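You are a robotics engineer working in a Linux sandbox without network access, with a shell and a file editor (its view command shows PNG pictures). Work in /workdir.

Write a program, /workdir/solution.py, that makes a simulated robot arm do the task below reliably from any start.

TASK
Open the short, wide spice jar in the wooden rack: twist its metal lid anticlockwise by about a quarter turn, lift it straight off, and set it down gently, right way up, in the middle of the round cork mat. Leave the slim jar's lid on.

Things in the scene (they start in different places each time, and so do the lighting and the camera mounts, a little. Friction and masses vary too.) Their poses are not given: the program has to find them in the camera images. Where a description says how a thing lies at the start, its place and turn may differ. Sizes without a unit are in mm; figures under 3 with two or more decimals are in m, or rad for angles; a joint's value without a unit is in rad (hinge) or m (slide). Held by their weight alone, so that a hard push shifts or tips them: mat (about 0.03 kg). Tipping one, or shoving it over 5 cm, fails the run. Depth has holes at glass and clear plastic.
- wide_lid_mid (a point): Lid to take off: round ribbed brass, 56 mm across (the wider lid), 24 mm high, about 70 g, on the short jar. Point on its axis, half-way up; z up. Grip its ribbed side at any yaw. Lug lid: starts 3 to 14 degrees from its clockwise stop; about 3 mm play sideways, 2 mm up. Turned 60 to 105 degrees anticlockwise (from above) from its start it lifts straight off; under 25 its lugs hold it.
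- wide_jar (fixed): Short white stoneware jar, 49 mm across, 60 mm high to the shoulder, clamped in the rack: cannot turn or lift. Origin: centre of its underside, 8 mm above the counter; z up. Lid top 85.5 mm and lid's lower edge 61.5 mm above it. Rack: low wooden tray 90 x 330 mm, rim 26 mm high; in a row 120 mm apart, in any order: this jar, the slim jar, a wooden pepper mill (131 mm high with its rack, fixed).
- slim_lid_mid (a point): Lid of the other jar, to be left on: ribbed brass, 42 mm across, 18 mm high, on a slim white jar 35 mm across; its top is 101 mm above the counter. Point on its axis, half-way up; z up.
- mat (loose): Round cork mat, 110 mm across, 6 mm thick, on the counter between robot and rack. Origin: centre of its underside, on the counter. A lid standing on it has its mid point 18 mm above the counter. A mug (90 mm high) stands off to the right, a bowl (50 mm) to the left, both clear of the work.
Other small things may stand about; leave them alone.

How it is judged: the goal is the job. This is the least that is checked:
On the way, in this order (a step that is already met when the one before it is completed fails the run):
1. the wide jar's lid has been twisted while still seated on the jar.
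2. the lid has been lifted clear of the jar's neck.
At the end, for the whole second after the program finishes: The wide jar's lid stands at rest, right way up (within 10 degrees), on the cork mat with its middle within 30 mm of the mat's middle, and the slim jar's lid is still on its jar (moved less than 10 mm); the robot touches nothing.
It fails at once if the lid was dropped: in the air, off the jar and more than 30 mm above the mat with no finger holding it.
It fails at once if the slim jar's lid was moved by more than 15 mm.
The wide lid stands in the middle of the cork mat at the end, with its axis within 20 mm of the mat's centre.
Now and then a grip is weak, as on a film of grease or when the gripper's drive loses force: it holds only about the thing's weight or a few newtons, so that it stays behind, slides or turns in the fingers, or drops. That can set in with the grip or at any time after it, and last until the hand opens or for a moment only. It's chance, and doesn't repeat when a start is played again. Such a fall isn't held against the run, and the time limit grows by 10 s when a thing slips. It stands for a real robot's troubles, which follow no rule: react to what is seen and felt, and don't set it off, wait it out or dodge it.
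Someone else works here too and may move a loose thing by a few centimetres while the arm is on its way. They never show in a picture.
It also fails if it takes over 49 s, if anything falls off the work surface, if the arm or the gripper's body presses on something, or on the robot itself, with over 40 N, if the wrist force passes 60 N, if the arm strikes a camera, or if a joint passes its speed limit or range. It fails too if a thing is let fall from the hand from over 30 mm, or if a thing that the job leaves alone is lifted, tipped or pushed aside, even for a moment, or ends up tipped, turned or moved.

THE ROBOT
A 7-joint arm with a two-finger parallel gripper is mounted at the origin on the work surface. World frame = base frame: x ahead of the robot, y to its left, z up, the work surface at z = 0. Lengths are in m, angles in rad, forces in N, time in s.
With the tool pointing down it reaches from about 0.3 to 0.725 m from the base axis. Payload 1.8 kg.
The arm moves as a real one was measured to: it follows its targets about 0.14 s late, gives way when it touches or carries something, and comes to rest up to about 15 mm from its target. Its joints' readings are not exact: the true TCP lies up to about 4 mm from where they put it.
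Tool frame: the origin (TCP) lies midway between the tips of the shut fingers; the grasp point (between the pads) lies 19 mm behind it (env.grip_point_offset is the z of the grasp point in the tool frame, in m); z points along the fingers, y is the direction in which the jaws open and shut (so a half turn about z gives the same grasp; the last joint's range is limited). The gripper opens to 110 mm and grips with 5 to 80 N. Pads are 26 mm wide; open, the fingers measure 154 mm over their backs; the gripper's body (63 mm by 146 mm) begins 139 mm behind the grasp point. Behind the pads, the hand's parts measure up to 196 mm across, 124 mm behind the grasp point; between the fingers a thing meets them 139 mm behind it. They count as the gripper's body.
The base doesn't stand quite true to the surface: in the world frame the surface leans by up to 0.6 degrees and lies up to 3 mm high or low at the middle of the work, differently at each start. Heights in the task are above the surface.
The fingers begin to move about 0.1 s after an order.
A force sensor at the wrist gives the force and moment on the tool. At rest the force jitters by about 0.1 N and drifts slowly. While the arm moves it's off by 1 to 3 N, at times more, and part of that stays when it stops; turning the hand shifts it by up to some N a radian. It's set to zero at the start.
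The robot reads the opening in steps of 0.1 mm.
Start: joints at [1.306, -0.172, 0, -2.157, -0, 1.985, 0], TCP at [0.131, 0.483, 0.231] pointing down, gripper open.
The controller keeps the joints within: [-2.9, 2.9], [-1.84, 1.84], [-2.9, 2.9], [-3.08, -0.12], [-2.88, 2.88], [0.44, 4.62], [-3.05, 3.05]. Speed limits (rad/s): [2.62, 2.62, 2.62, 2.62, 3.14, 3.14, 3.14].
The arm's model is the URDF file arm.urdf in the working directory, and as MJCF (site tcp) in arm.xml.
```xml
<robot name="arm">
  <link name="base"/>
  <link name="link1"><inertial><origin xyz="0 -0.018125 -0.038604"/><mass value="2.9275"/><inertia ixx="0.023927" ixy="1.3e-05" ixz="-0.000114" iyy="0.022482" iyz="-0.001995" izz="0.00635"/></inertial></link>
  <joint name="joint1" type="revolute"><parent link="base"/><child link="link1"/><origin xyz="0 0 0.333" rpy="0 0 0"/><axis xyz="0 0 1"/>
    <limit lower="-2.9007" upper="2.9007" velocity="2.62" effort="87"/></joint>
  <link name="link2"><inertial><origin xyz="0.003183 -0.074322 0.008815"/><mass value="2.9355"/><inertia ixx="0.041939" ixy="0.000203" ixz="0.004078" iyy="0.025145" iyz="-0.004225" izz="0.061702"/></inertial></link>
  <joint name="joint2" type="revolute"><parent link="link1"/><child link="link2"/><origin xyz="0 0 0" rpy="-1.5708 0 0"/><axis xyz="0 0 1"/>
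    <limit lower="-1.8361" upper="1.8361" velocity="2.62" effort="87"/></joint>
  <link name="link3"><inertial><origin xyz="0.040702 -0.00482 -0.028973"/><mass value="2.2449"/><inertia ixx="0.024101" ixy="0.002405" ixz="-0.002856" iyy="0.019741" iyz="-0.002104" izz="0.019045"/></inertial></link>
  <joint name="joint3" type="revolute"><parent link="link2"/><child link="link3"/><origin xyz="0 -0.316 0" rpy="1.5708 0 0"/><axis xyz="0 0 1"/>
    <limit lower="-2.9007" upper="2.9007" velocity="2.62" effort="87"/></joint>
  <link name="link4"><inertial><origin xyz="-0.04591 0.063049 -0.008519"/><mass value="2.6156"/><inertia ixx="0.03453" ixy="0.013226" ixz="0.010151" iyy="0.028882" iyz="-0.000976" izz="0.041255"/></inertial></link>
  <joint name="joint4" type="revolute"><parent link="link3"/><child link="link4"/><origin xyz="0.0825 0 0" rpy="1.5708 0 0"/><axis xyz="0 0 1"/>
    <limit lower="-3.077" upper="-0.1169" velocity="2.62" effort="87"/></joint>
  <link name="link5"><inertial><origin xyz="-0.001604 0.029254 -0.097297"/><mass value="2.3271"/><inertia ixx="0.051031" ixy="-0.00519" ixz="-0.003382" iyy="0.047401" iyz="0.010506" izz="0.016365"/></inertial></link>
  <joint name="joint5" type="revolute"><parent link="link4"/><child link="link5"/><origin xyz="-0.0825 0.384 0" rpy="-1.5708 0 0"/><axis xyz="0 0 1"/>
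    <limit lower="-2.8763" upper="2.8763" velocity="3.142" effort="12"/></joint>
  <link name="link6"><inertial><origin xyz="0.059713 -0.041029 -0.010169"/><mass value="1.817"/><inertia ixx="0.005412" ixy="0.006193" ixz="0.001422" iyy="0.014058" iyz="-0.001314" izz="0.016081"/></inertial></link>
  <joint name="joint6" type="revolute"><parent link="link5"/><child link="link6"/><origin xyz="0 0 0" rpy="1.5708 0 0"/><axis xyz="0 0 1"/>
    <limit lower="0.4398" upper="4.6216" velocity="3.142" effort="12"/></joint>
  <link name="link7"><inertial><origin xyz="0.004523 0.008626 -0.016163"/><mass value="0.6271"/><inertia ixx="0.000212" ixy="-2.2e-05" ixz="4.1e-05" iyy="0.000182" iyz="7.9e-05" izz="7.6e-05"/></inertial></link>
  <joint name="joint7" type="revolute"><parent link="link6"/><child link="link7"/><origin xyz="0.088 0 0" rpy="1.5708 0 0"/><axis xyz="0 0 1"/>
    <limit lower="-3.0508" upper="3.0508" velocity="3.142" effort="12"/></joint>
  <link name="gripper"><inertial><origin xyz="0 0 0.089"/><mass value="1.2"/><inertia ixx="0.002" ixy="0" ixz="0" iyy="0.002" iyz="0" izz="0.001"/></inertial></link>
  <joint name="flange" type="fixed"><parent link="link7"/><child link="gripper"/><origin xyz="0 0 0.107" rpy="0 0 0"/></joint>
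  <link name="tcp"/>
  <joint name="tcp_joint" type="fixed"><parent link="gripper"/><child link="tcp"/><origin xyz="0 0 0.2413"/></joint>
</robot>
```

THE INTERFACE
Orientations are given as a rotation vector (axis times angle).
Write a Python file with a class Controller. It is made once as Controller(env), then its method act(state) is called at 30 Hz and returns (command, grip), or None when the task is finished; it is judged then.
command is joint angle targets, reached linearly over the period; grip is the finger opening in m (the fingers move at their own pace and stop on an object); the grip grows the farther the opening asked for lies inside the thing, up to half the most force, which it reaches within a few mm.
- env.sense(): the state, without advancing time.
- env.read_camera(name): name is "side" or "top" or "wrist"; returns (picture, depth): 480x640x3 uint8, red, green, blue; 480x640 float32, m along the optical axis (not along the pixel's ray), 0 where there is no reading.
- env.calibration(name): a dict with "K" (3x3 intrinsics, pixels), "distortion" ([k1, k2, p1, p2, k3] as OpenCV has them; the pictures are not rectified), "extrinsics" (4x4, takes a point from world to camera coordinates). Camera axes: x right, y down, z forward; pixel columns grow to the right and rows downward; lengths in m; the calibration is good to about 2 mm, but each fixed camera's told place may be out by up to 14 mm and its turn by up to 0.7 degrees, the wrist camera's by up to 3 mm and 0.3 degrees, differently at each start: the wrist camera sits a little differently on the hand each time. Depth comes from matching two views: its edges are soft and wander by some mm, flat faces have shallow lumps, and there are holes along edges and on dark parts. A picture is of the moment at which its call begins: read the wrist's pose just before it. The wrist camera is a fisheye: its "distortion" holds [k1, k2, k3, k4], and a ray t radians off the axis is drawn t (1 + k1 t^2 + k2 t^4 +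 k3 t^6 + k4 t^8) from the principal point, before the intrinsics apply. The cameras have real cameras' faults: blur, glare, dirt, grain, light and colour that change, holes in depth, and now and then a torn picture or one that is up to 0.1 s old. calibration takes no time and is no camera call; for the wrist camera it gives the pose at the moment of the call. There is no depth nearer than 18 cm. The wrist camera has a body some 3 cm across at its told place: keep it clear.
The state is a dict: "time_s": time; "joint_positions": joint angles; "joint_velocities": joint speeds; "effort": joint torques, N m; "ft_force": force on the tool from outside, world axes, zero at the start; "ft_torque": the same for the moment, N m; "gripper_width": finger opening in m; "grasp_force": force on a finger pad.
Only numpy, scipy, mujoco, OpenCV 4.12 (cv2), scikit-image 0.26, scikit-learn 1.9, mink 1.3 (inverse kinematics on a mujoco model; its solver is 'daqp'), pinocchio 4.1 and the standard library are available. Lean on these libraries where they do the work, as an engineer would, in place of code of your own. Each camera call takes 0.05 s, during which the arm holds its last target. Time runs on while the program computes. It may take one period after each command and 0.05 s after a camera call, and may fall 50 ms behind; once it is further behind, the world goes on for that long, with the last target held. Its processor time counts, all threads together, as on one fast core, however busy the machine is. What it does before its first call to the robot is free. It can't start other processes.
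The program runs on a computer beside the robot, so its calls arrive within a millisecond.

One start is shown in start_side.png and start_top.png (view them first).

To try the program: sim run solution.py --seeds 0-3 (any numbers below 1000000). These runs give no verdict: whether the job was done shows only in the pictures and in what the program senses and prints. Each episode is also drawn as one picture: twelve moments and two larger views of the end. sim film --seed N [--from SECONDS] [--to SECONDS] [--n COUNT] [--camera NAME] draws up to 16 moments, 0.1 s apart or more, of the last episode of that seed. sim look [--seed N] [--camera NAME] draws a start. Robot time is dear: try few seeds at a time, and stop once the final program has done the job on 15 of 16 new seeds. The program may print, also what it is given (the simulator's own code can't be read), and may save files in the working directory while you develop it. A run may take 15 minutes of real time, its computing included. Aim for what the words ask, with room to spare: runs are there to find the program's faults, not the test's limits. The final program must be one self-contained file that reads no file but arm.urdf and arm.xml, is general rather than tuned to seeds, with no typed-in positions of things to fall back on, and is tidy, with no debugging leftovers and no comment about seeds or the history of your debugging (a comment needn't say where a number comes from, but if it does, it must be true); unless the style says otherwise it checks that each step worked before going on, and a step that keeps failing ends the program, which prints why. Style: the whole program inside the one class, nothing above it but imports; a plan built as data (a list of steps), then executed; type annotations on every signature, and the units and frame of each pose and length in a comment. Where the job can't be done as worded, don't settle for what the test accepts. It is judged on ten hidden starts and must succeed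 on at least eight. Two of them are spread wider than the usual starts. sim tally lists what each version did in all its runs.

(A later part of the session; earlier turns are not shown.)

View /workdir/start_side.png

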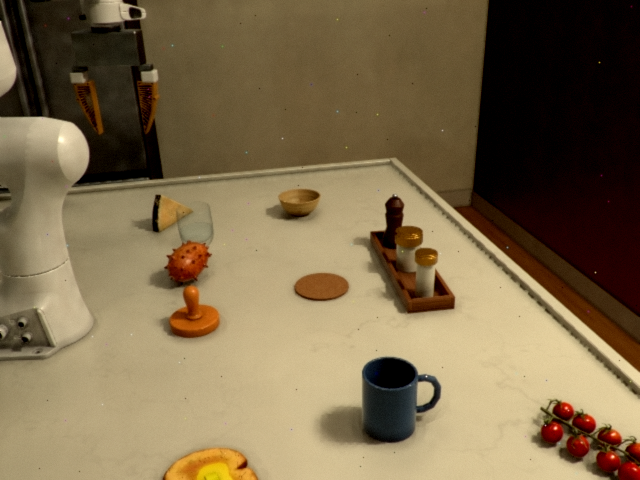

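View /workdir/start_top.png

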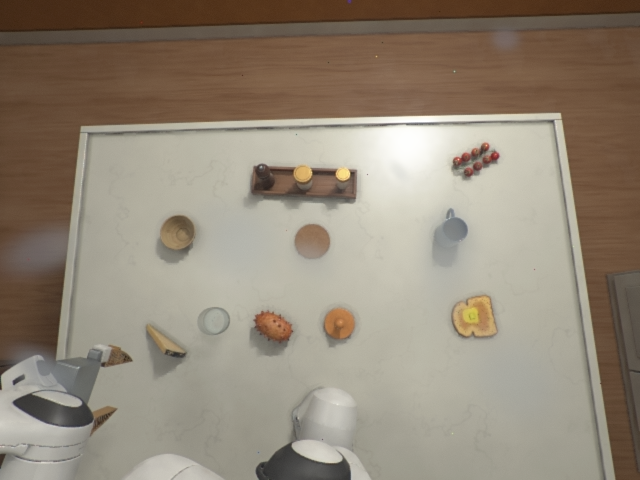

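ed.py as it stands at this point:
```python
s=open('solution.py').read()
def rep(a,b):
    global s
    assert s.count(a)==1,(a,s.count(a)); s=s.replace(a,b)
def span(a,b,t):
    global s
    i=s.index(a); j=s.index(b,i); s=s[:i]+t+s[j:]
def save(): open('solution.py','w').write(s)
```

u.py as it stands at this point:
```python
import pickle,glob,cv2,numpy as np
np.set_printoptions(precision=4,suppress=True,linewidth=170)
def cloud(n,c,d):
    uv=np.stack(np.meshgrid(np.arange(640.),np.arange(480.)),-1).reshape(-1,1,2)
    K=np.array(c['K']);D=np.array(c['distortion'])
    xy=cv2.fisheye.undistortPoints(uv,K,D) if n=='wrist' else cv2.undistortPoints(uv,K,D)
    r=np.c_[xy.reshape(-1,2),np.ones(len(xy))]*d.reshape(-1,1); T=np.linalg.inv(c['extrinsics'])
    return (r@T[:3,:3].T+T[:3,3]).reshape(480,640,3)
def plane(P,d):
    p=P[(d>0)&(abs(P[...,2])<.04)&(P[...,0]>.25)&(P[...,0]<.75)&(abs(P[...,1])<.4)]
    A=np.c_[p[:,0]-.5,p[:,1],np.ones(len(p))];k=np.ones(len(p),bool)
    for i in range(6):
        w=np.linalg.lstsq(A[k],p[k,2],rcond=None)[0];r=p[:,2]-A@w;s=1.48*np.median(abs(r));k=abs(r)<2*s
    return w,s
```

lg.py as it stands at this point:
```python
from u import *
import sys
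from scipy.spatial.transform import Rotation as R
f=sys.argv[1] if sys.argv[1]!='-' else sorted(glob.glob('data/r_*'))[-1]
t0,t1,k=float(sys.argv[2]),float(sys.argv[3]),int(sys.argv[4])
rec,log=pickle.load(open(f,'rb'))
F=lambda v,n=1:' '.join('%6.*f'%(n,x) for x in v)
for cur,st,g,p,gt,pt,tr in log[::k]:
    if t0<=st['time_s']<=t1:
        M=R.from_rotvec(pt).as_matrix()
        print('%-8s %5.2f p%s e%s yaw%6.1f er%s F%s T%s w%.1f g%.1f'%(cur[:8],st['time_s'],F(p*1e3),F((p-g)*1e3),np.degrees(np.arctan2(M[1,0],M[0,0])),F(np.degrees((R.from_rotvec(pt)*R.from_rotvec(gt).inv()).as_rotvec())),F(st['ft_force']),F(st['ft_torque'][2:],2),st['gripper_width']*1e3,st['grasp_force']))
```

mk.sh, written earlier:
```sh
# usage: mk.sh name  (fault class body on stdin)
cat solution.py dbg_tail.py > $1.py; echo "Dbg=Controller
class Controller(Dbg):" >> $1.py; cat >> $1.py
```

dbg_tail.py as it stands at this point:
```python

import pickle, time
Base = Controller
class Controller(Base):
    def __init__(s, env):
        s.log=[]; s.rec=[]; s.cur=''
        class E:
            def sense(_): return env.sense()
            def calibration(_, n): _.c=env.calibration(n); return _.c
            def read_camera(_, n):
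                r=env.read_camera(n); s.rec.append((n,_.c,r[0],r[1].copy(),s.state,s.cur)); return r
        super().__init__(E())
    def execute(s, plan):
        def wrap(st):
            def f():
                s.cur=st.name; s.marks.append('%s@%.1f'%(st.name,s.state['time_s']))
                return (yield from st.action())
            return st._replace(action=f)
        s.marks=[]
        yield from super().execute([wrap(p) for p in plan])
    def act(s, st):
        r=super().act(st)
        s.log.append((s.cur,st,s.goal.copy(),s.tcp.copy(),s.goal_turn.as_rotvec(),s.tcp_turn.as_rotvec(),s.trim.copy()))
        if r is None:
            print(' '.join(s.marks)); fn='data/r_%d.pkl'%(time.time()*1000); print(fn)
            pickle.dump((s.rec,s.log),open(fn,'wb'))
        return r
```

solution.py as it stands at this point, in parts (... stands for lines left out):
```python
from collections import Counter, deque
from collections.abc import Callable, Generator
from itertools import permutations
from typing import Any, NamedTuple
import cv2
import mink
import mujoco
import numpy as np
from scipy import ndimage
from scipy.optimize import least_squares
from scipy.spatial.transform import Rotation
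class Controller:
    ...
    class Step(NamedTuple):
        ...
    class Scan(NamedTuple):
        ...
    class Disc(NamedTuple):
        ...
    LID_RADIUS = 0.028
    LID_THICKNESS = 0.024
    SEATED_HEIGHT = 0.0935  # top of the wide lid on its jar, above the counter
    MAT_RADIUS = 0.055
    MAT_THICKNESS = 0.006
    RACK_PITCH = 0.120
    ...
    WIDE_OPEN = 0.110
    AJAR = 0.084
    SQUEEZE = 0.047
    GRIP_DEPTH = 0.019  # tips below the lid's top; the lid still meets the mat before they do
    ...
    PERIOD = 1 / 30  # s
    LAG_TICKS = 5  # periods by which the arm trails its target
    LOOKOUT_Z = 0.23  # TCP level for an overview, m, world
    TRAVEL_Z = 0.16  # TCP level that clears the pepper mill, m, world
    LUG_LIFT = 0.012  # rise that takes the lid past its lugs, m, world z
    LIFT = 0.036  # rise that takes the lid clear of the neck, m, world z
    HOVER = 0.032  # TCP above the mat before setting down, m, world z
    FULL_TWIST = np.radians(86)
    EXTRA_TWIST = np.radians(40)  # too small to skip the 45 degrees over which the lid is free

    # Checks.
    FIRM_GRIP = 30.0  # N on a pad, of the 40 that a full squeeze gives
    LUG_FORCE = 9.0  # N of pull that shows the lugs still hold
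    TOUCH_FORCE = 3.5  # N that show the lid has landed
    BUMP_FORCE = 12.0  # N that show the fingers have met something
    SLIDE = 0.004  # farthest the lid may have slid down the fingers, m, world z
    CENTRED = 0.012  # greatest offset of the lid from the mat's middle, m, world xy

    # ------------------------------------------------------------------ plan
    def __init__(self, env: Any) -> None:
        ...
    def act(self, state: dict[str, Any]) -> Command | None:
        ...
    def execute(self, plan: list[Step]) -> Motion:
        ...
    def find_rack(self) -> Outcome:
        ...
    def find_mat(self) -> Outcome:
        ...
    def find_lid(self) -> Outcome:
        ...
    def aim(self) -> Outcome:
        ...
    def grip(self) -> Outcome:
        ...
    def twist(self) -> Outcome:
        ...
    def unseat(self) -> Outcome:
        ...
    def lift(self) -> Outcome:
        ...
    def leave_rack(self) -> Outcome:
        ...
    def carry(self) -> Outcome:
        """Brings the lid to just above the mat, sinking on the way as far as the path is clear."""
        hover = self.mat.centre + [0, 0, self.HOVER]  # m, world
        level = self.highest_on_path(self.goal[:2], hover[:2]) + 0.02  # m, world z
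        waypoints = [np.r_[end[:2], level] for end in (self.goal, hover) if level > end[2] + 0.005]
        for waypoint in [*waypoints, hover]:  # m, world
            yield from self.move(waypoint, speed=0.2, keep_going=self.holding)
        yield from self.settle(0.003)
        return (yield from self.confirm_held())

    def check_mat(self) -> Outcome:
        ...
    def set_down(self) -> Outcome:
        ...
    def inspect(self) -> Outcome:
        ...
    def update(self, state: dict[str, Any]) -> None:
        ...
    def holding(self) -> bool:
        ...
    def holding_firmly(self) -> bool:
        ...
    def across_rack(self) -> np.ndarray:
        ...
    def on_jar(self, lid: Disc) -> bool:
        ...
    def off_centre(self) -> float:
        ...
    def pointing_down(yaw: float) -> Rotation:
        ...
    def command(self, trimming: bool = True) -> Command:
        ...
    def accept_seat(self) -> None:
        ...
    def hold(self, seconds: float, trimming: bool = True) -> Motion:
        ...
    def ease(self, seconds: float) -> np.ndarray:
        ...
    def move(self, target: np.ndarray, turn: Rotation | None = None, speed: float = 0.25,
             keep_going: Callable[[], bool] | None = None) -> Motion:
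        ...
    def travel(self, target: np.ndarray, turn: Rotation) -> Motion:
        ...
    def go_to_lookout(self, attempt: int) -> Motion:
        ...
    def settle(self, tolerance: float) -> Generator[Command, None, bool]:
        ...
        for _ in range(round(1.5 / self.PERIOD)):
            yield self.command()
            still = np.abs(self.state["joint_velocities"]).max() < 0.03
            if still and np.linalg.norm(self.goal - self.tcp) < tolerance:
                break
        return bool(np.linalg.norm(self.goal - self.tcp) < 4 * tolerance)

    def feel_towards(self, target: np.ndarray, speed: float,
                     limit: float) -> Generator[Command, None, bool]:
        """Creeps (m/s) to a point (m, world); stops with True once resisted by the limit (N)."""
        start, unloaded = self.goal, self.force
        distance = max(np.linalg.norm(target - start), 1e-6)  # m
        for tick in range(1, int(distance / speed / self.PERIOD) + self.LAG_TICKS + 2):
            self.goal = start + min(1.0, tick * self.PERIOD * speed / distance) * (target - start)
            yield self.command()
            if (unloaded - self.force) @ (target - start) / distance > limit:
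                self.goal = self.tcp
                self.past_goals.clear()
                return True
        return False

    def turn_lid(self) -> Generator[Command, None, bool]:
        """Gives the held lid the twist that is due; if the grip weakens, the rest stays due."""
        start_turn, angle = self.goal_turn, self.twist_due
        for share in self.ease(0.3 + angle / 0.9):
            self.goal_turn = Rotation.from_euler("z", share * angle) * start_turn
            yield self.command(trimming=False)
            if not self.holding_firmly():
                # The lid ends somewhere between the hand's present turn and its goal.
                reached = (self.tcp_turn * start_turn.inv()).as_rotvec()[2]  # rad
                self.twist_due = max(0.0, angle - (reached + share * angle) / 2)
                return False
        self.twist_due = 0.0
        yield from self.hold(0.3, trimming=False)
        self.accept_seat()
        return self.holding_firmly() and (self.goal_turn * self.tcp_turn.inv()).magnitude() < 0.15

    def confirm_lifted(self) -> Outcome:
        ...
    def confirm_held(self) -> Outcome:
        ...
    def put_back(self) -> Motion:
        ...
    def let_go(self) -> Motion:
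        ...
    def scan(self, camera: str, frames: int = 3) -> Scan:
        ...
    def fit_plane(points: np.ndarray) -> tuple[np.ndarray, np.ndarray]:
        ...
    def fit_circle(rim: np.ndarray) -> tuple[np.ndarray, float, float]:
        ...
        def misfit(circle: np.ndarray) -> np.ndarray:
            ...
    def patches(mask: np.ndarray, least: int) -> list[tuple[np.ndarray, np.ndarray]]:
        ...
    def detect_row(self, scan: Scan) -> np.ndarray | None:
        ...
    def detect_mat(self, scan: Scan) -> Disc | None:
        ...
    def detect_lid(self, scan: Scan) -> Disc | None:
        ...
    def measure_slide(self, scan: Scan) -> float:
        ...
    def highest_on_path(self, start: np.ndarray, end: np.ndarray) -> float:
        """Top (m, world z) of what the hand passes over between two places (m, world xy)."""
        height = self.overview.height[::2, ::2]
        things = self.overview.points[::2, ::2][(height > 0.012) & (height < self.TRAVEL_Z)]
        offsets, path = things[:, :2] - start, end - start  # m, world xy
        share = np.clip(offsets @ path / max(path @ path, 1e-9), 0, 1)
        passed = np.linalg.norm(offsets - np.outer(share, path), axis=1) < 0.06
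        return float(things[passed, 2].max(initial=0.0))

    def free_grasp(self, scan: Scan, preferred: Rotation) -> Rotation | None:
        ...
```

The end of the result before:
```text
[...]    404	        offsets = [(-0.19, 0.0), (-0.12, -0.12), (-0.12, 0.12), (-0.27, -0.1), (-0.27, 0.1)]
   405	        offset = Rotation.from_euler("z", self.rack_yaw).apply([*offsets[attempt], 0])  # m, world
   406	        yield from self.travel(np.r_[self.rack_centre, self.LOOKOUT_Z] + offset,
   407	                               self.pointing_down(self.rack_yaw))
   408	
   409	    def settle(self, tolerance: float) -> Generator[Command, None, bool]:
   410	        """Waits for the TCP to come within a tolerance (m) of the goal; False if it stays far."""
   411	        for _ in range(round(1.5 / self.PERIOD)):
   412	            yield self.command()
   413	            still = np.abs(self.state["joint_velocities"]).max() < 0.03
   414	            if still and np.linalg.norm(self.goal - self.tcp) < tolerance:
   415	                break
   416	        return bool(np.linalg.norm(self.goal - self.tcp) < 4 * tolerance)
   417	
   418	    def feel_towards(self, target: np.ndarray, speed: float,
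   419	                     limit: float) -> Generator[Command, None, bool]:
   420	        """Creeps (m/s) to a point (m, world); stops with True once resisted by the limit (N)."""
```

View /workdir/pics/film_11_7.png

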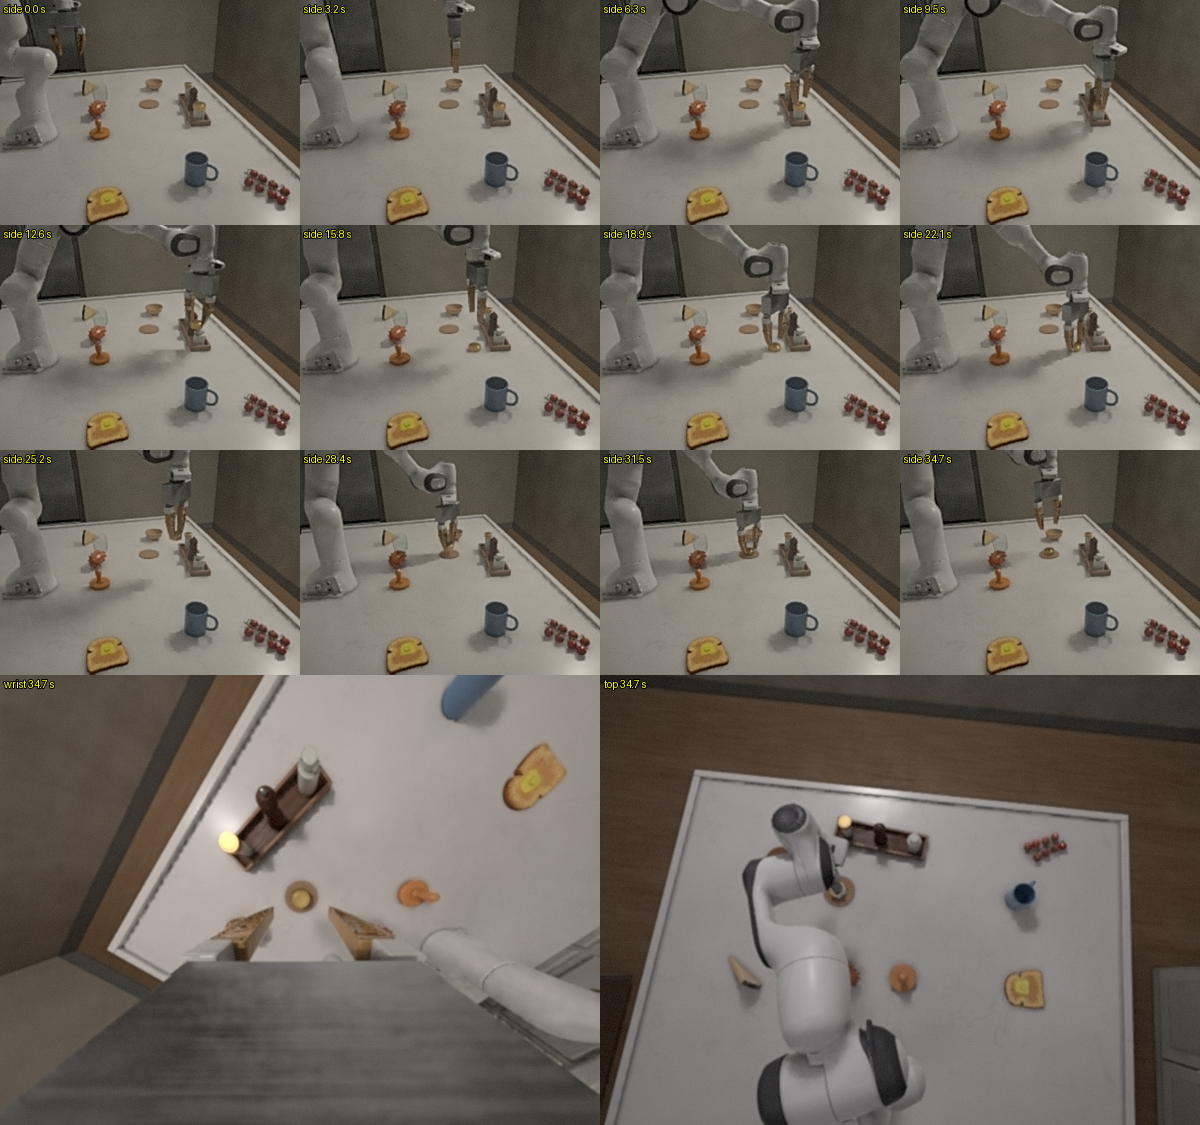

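```bash
cd /workdir; python - <<'E'
from ed import *
span("    def feel_towards(","    def turn_lid(",'''    def feel_towards(self, target: np.ndarray, speed: float,
                     limit: float) -> Generator[Command, None, bool]:
        """Creeps (m/s) to a point (m, world); True if it stalls or is resisted by the limit (N)."""
        start, unloaded = self.goal, self.force
        distance = np.linalg.norm(target - start)  # m
        direction = (target - start) / max(distance, 1e-6)  # world
        for elapsed in np.arange(self.PERIOD, distance / speed + 1.5, self.PERIOD):  # s
            self.goal = start + min(distance, elapsed * speed) * direction
            yield self.command()
            if (unloaded - self.force) @ direction > limit:
                break
            if elapsed * speed >= distance and (target - self.tcp) @ direction < 0.003:
                return False
        self.goal = self.tcp
        self.past_goals.clear()
        return True

''')
rep("LUG_FORCE = 9.0","LUG_FORCE = 7.0")
rep('''        height = self.overview.height[::2, ::2]
        things = self.overview.points[::2, ::2][(height > 0.012) & (height < self.TRAVEL_Z)]
''','''        standing = (self.overview.height > 0.012) & (self.overview.height < self.TRAVEL_Z)
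        # Opening the mask drops the thin trail of false points along the fingers' soft edges.
        standing = cv2.morphologyEx(standing.astype(np.uint8), cv2.MORPH_OPEN, np.ones((3, 3)))
        things = self.overview.points[standing > 0]  # m, world
''')
rep('''        yield from self.settle(0.003)
        return (yield from self.confirm_held())''','''        yield from self.settle(0.004)
        return (yield from self.confirm_held())''')
save()
s=open('dbg_tail.py').read()
s=s.replace("s.rec.append((n,_.c,r[0],r[1].copy(),s.state,s.cur)); return r","\n                if len(s.rec)<18 and not (s.rec and s.rec[-1][1] is _.c): s.rec.append((n,_.c,r[0],r[1].copy(),s.state,s.cur))\n                return r")
s=s.replace("print(' '.join(s.marks));","print(' '.join(s.marks)); wk=[(l[0],l[1]['time_s'],l[1]['grasp_force']) for l in s.log if l[0] in('twist','unseat','lift','leave rack','carry') and l[1]['grasp_force']<30 and l[1]['gripper_width']<.058]; print('weak',wk[:1],wk[-1:]);")
open('dbg_tail.py','w').write(s)
E
cat > t.py <<'E'
from u import *
import solution
class Env:
    def sense(s): return s.r[4]
    def calibration(s,n): return s.r[1]
    def read_camera(s,n):
        r=s.q.pop(0); return r[2],r[3].copy()
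for f in sorted(glob.glob('data/r_*'))[1:]:
    rec,log=pickle.load(open(f,'rb')); e=Env(); e.q=[r for r in rec if r[5]=='find mat']; e.r=e.q[0]
    c=solution.Controller(e); c.overview=o=c.scan('wrist'); m=c.detect_mat(o)
    P=o.points[(o.height>.012)&(o.height<.16)]; a=m.centre[:2]; b=c.tcp[:2]
    near=P[np.linalg.norm(P[:,:2]-b,axis=1)<.11]
    print(f,'raw points near hand',len(near),'filtered top',c.highest_on_path(a,b+[0,.1]),c.highest_on_path(a,b-[0,.1]))
E
python t.py
sh mk.sh f_short <<'E'
    def __init__(s,env):
        super().__init__(env); s.twist_due=0.05
E
sim run f_short.py --seeds 6; python lg.py - 9.5 19 4
```

```text
data/r_1799188223593.pkl raw points near hand 9 filtered top 0.0 0.0
data/r_1799188224187.pkl raw points near hand 6 filtered top 0.0 0.0
data/r_1799188229861.pkl raw points near hand 7 filtered top 0.0 0.0
data/r_1799188234208.pkl raw points near hand 20 filtered top 0.0 0.0
data/r_1799188720301.pkl raw points near hand 15 filtered top 0.0 0.0
data/r_1799188763526.pkl raw points near hand 12 filtered top 0.0 0.0
seed 6: ran (30.92 s)
  peaks (forces smoothed over 0.04 s; joint_speed as a share of its limit): {'wrist_N': 6.97, 'joint_speed': 0.5}
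  printed:
    10.9 s: 'grip' failed: the grip is empty or weak.
    Done: the lid stands 1.3 mm from the mat's middle.
    find rack@0.0 find mat@0.0 find lid@3.1 aim@3.1 grip@7.1 aim@10.9 grip@14.3 twist@16.3 unseat@17.0 lift@21.1 leave rack@21.7 carry@22.4 check mat@25.1 set down@25.1 inspect@27.5
    weak [] []
    data/r_1799215969348.pkl
seed 6 drawn, picture: /workdir/pics/film_13_6.png
1 run
grip      9.53 p 624.4  -35.0   80.9 e   0.6    0.2    0.8 yaw -45.5 er  -0.0   -0.4   -0.0 F   0.1   -3.1    0.3 T  0.11 w83.8 g0.0
grip      9.67 p 624.3  -35.0   80.9 e   0.6    0.2    0.8 yaw -45.5 er  -0.0   -0.4   -0.0 F   0.4   -3.3    0.2 T  0.11 w83.9 g0.0
grip      9.80 p 624.3  -35.0   80.9 e   0.6    0.2    0.8 yaw -45.5 er  -0.0   -0.4    0.0 F   0.3   -3.2    0.1 T  0.11 w83.9 g0.0
grip      9.93 p 624.3  -35.0   80.8 e   0.6    0.2    0.8 yaw -45.5 er  -0.0   -0.4   -0.0 F   0.1   -3.1    0.2 T  0.11 w69.8 g0.0
grip     10.07 p 624.4  -35.0   80.9 e   0.6    0.2    0.8 yaw -45.5 er  -0.0   -0.4   -0.0 F   0.1   -3.1    0.2 T  0.11 w51.1 g40.0
grip     10.20 p 624.3  -35.0   80.9 e   0.6    0.2    0.8 yaw -45.5 er  -0.0   -0.4   -0.0 F   0.1   -3.1    0.3 T  0.10 w52.2 g22.1
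grip     10.33 p 624.4  -35.0   80.9 e   0.6    0.2    0.8 yaw -45.5 er  -0.0   -0.4   -0.0 F   0.3   -2.9    0.1 T  0.10 w55.3 g2.1
grip     10.47 p 624.4  -35.0   80.9 e   0.6    0.2    0.8 yaw -45.5 er  -0.0   -0.4   -0.0 F   0.1   -2.9    0.1 T  0.11 w76.9 g0.0
grip     10.60 p 624.4  -35.0   80.9 e   0.6    0.2    0.8 yaw -45.5 er  -0.0   -0.4   -0.0 F   0.2   -3.0    0.2 T  0.10 w83.6 g0.0
grip     10.73 p 624.4  -35.0   80.9 e   0.6    0.2    0.8 yaw -45.5 er  -0.0   -0.4   -0.0 F   0.2   -3.1    0.1 T  0.10 w83.9 g0.0
aim      10.87 p 624.3  -35.0   80.9 e   0.6    0.2    0.0 yaw -45.5 er  -0.0   -0.4   -0.0 F   0.2   -2.9    0.3 T  0.11 w83.9 g0.0
aim      11.00 p 624.8  -35.0   81.3 e   1.1    0.2  -16.5 yaw -45.5 er  -0.0   -0.4   -0.0 F  -0.0   -3.0   -0.1 T  0.10 w88.8 g0.0
aim      11.13 p 626.6  -35.1   87.3 e   2.9    0.1  -40.5 yaw -45.5 er   0.0   -0.3   -0.0 F  -0.0   -3.2   -1.1 T  0.10 w108.5 g0.0
aim      11.27 p 629.9  -35.3  106.7 e   6.2   -0.1  -46.6 yaw -45.5 er   0.0    0.0   -0.0 F   0.2   -3.6   -1.3 T  0.10 w109.9 g0.0
aim      11.40 p 632.8  -35.5  136.0 e   9.0   -0.4  -24.0 yaw -45.5 er  -0.0   -0.2   -0.0 F   0.2   -2.5    1.2 T  0.10 w110.0 g0.0
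aim      11.53 p 633.8  -35.6  157.1 e  10.0   -0.5   -2.9 yaw -45.5 er  -0.0   -0.7   -0.0 F   0.6   -2.7    2.8 T  0.10 w110.0 g0.0
aim      11.67 p 632.4  -35.6  161.6 e   8.6   -0.4    1.6 yaw -45.5 er  -0.0   -0.7   -0.0 F   0.8   -3.2    0.8 T  0.12 w110.0 g0.0
aim      11.80 p 630.2  -35.4  160.9 e   6.5   -0.2    0.9 yaw -45.5 er  -0.0   -0.3   -0.0 F   0.5   -3.0    0.2 T  0.11 w110.0 g0.0
aim      11.93 p 629.0  -35.4  160.6 e   5.2   -0.2    0.6 yaw -45.5 er  -0.0   -0.1   -0.0 F   0.2   -3.1    0.2 T  0.10 w110.0 g0.0
aim      12.22 p 628.0  -35.3  160.0 e   4.3   -0.1    2.9 yaw -45.5 er   0.0    0.0   -0.0 F   0.0   -3.0    0.1 T  0.10 w110.0 g0.0
aim      12.35 p 626.4  -35.2  158.3 e   2.5   -0.1   12.9 yaw -45.5 er   0.0    0.3   -0.0 F   0.8   -3.7    1.3 T  0.11 w90.0 g0.0
aim      12.48 p 623.3  -35.1  151.8 e  -0.7    0.1   22.2 yaw -45.5 er   0.0    0.5   -0.0 F   0.2   -2.5    1.0 T  0.11 w84.3 g0.0
aim      12.62 p 622.1  -35.0  138.6 e  -2.0    0.1   22.3 yaw -45.5 er   0.0    0.5   -0.0 F   0.7   -4.2    0.7 T  0.12 w84.1 g0.0
aim      12.75 p 621.3  -34.9  122.4 e  -2.9    0.2   11.3 yaw -45.5 er   0.0    0.6   -0.0 F  -0.9   -3.1   -0.4 T  0.11 w83.9 g0.0
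aim      12.88 p 620.9  -34.9  111.1 e  -3.3    0.2    0.0 yaw -45.5 er   0.1    0.8   -0.0 F  -0.6   -2.6   -0.5 T  0.09 w83.9 g0.0
aim      13.02 p 622.2  -34.9  108.4 e  -2.0    0.1   -2.7 yaw -45.5 er   0.0    0.7   -0.0 F   0.3   -2.8   -0.8 T  0.10 w83.9 g0.0
aim      13.15 p 624.1  -35.0  108.8 e  -0.1    0.0   -2.2 yaw -45.5 er   0.0    0.4   -0.0 F   0.6   -2.6   -0.3 T  0.10 w83.9 g0.0
aim      13.28 p 625.4  -35.1  109.2 e   1.2   -0.0   -1.9 yaw -45.5 er   0.0    0.2   -0.0 F   0.4   -3.3    0.0 T  0.11 w83.9 g0.0
aim      13.42 p 626.0  -35.1  109.3 e   1.8   -0.1   -1.8 yaw -45.5 er   0.0    0.1   -0.0 F   0.1   -3.0   -0.0 T  0.10 w83.9 g0.0
aim      13.55 p 626.2  -35.1  109.4 e   2.0   -0.1   -1.7 yaw -45.5 er   0.0    0.1   -0.0 F   0.0   -3.1   -0.2 T  0.12 w83.9 g0.0
aim      13.68 p 626.2  -35.1  109.4 e   2.0   -0.1   -1.7 yaw -45.5 er   0.0    0.1   -0.0 F   0.2   -3.3   -0.1 T  0.11 w83.9 g0.0
aim      13.82 p 626.3  -35.1  109.6 e   2.1   -0.1   -1.5 yaw -45.5 er   0.0    0.0   -0.0 F   0.2   -2.9    0.2 T  0.12 w83.9 g0.0
aim      13.95 p 626.6  -35.2  110.3 e   2.4   -0.1   -0.8 yaw -45.5 er   0.0   -0.0   -0.0 F  -0.0   -3.1   -0.2 T  0.11 w83.9 g0.0
aim      14.08 p 626.8  -35.2  111.1 e   2.6   -0.1    0.0 yaw -45.5 er   0.0   -0.1   -0.0 F   0.1   -3.1   -0.2 T  0.10 w83.9 g0.0
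aim      14.22 p 626.3  -35.1  111.6 e   2.1   -0.1    0.5 yaw -45.5 er   0.0   -0.1   -0.0 F   0.1   -2.7    0.3 T  0.10 w83.9 g0.0
grip     14.35 p 625.2  -35.1  111.4 e   1.0   -0.0    4.4 yaw -45.5 er   0.0   -0.1   -0.0 F   0.3   -2.8    0.4 T  0.09 w83.9 g0.0
grip     14.48 p 623.9  -35.0  109.6 e  -0.3    0.1    7.9 yaw -45.5 er   0.0    0.0   -0.0 F   0.5   -2.8    0.4 T  0.10 w83.9 g0.0
grip     14.62 p 622.4  -34.9  105.8 e  -1.8    0.2    9.4 yaw -45.5 er   0.0    0.0   -0.0 F  -0.0   -2.8    0.2 T  0.10 w83.9 g0.0
grip     14.75 p 620.7  -34.8  101.4 e  -3.5    0.3   10.3 yaw -45.5 er   0.0   -0.0   -0.0 F  -0.0   -3.0    0.2 T  0.11 w83.9 g0.0
grip     14.88 p 619.4  -34.7   97.0 e  -4.8    0.3   11.3 yaw -45.5 er   0.0   -0.1   -0.0 F   0.0   -2.5    0.5 T  0.09 w83.9 g0.0
grip     15.02 p 619.4  -34.7   91.8 e  -4.8    0.4   11.4 yaw -45.5 er   0.0   -0.1   -0.0 F  -0.3   -2.9    0.5 T  0.10 w83.9 g0.0
grip     15.15 p 620.4  -34.8   85.2 e  -3.8    0.3    5.1 yaw -45.5 er   0.0   -0.1   -0.0 F   0.7   -2.3    0.1 T  0.10 w83.9 g0.0
grip     15.28 p 620.6  -34.8   79.5 e  -3.6    0.3   -0.6 yaw -45.5 er   0.0    0.0   -0.0 F   0.2   -2.7   -0.5 T  0.10 w83.9 g0.0
grip     15.42 p 620.7  -34.8   77.1 e  -3.5    0.3   -3.0 yaw -45.5 er   0.0    0.1   -0.0 F   0.5   -2.6   -0.1 T  0.09 w83.9 g0.0
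grip     15.55 p 620.9  -34.8   77.2 e  -3.3    0.3   -2.9 yaw -45.5 er   0.0    0.1   -0.0 F   0.3   -2.8   -0.2 T  0.10 w83.9 g0.0
grip     15.68 p 622.0  -34.8   78.1 e  -2.2    0.2   -2.0 yaw -45.5 er   0.0   -0.1   -0.0 F   0.5   -2.5    0.1 T  0.09 w83.9 g0.0
grip     15.82 p 623.6  -34.9   79.5 e  -0.6    0.1   -0.6 yaw -45.5 er   0.0   -0.2   -0.0 F   0.4   -2.7   -0.2 T  0.09 w83.9 g0.0
grip     15.95 p 624.8  -35.0   80.5 e   0.6    0.1    0.4 yaw -45.5 er  -0.0   -0.4   -0.0 F   0.1   -2.9   -0.0 T  0.10 w79.2 g0.0
grip     16.08 p 625.1  -35.0   80.7 e   0.9    0.0    0.6 yaw -45.5 er  -0.0   -0.4   -0.0 F   0.2   -2.9   -0.2 T  0.11 w51.2 g40.1
grip     16.22 p 625.1  -35.0   80.7 e   0.9    0.1    0.6 yaw -45.5 er  -0.0   -0.4   -0.0 F   0.1   -2.9   -0.3 T  0.10 w51.2 g40.0
twist    16.35 p 625.1  -35.0   80.7 e  -0.0    0.0   -0.0 yaw -45.5 er  -0.0   -0.4   -0.2 F  -0.0   -2.9   -0.4 T  0.11 w51.2 g40.0
twist    16.48 p 625.1  -35.0   80.7 e   0.0   -0.0    0.0 yaw -45.5 er   0.0   -0.4   -1.7 F  -0.0   -2.9   -0.4 T  0.10 w51.2 g40.0
twist    16.62 p 625.1  -35.0   80.7 e   0.0    0.1   -0.0 yaw -45.3 er   0.0   -0.4   -2.6 F   0.3   -3.2   -0.7 T  0.11 w51.2 g40.0
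twist    16.75 p 625.1  -34.9   80.7 e   0.0    0.1   -0.0 yaw -44.5 er   0.0   -0.4   -1.9 F   0.6   -3.4   -0.4 T  0.12 w51.2 g40.0
twist    16.88 p 625.1  -34.9   80.7 e   0.0    0.2    0.0 yaw -44.3 er   0.0   -0.4   -1.6 F   0.2   -3.4   -0.3 T  0.11 w51.2 g40.0
unseat   17.02 p 625.1  -34.9   80.7 e   0.0   -0.0   -1.3 yaw -44.2 er   0.0   -0.4   -1.6 F   0.2   -3.2   -0.3 T  0.11 w51.2 g40.0
unseat   17.15 p 625.3  -34.8   80.8 e   0.2    0.0   -3.8 yaw -44.1 er  -0.0   -0.4   -1.4 F   0.2   -2.9   -0.9 T  0.10 w51.2 g40.0
unseat   17.28 p 625.8  -34.8   82.1 e   0.7    0.1   -5.3 yaw -43.8 er   0.0   -0.4   -1.2 F  -0.4   -2.8   -0.9 T  0.09 w51.2 g40.0
unseat   17.42 p 625.8  -34.7   83.3 e   0.7    0.1   -6.7 yaw -43.6 er   0.0   -0.2   -0.9 F   0.6   -2.6   -2.7 T  0.09 w51.2 g40.0
unseat   17.55 p 625.3  -34.7   83.5 e   0.2    0.2   -9.2 yaw -43.3 er   0.0   -0.0   -0.7 F   1.6   -2.6   -6.3 T  0.09 w51.2 g40.0
unseat   17.68 p 624.9  -34.6   83.3 e  -0.2    0.0    0.3 yaw -43.0 er   0.0    0.1   -0.4 F   0.7   -2.5   -2.9 T  0.10 w51.2 g40.0
unseat   17.82 p 624.9  -34.6   83.2 e  -0.2    0.2    1.6 yaw -42.8 er   0.0    0.1   -0.2 F   0.0   -2.6   -1.8 T  0.10 w51.2 g40.0
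unseat   17.95 p 624.8  -34.5   83.1 e  -0.2    0.3    2.4 yaw -42.7 er   0.0    0.1   -0.1 F   0.3   -2.5   -1.5 T  0.09 w51.2 g40.0
unseat   18.08 p 624.8  -34.5   83.1 e  -0.3    0.3    2.4 yaw -42.6 er   0.0    0.1    0.0 F   0.2   -2.7   -1.3 T  0.10 w51.2 g40.0
unseat   18.22 p 624.8  -34.5   83.0 e  -0.3    0.3    2.3 yaw -42.6 er   0.0    0.1    0.0 F   0.1   -2.6   -0.8 T  0.10 w51.2 g40.0
unseat   18.35 p 624.8  -34.5   82.9 e  -0.3    0.3    2.2 yaw -42.6 er   0.0    0.2    0.0 F   0.2   -2.8   -0.4 T  0.10 w51.2 g40.0
unseat   18.48 p 624.6  -34.5   82.4 e  -0.5    0.3    1.7 yaw -42.6 er   0.0    0.2    0.0 F   0.2   -2.9   -0.8 T  0.10 w51.2 g40.0
unseat   18.62 p 624.3  -34.5   81.7 e  -0.8    0.4    1.0 yaw -42.6 er   0.0    0.3    0.0 F   0.2   -2.6   -0.5 T  0.10 w51.2 g40.0
unseat   18.75 p 624.7  -34.5   81.1 e  -0.4    0.3    0.5 yaw -42.6 er   0.0    0.2   -0.3 F   0.4   -2.8   -0.6 T  0.11 w51.2 g40.0
unseat   18.88 p 625.0  -34.5   80.8 e  -0.1    0.3    0.1 yaw -42.2 er   0.0    0.2   -2.7 F  -0.0   -2.9   -0.5 T  0.10 w51.2 g40.0
```

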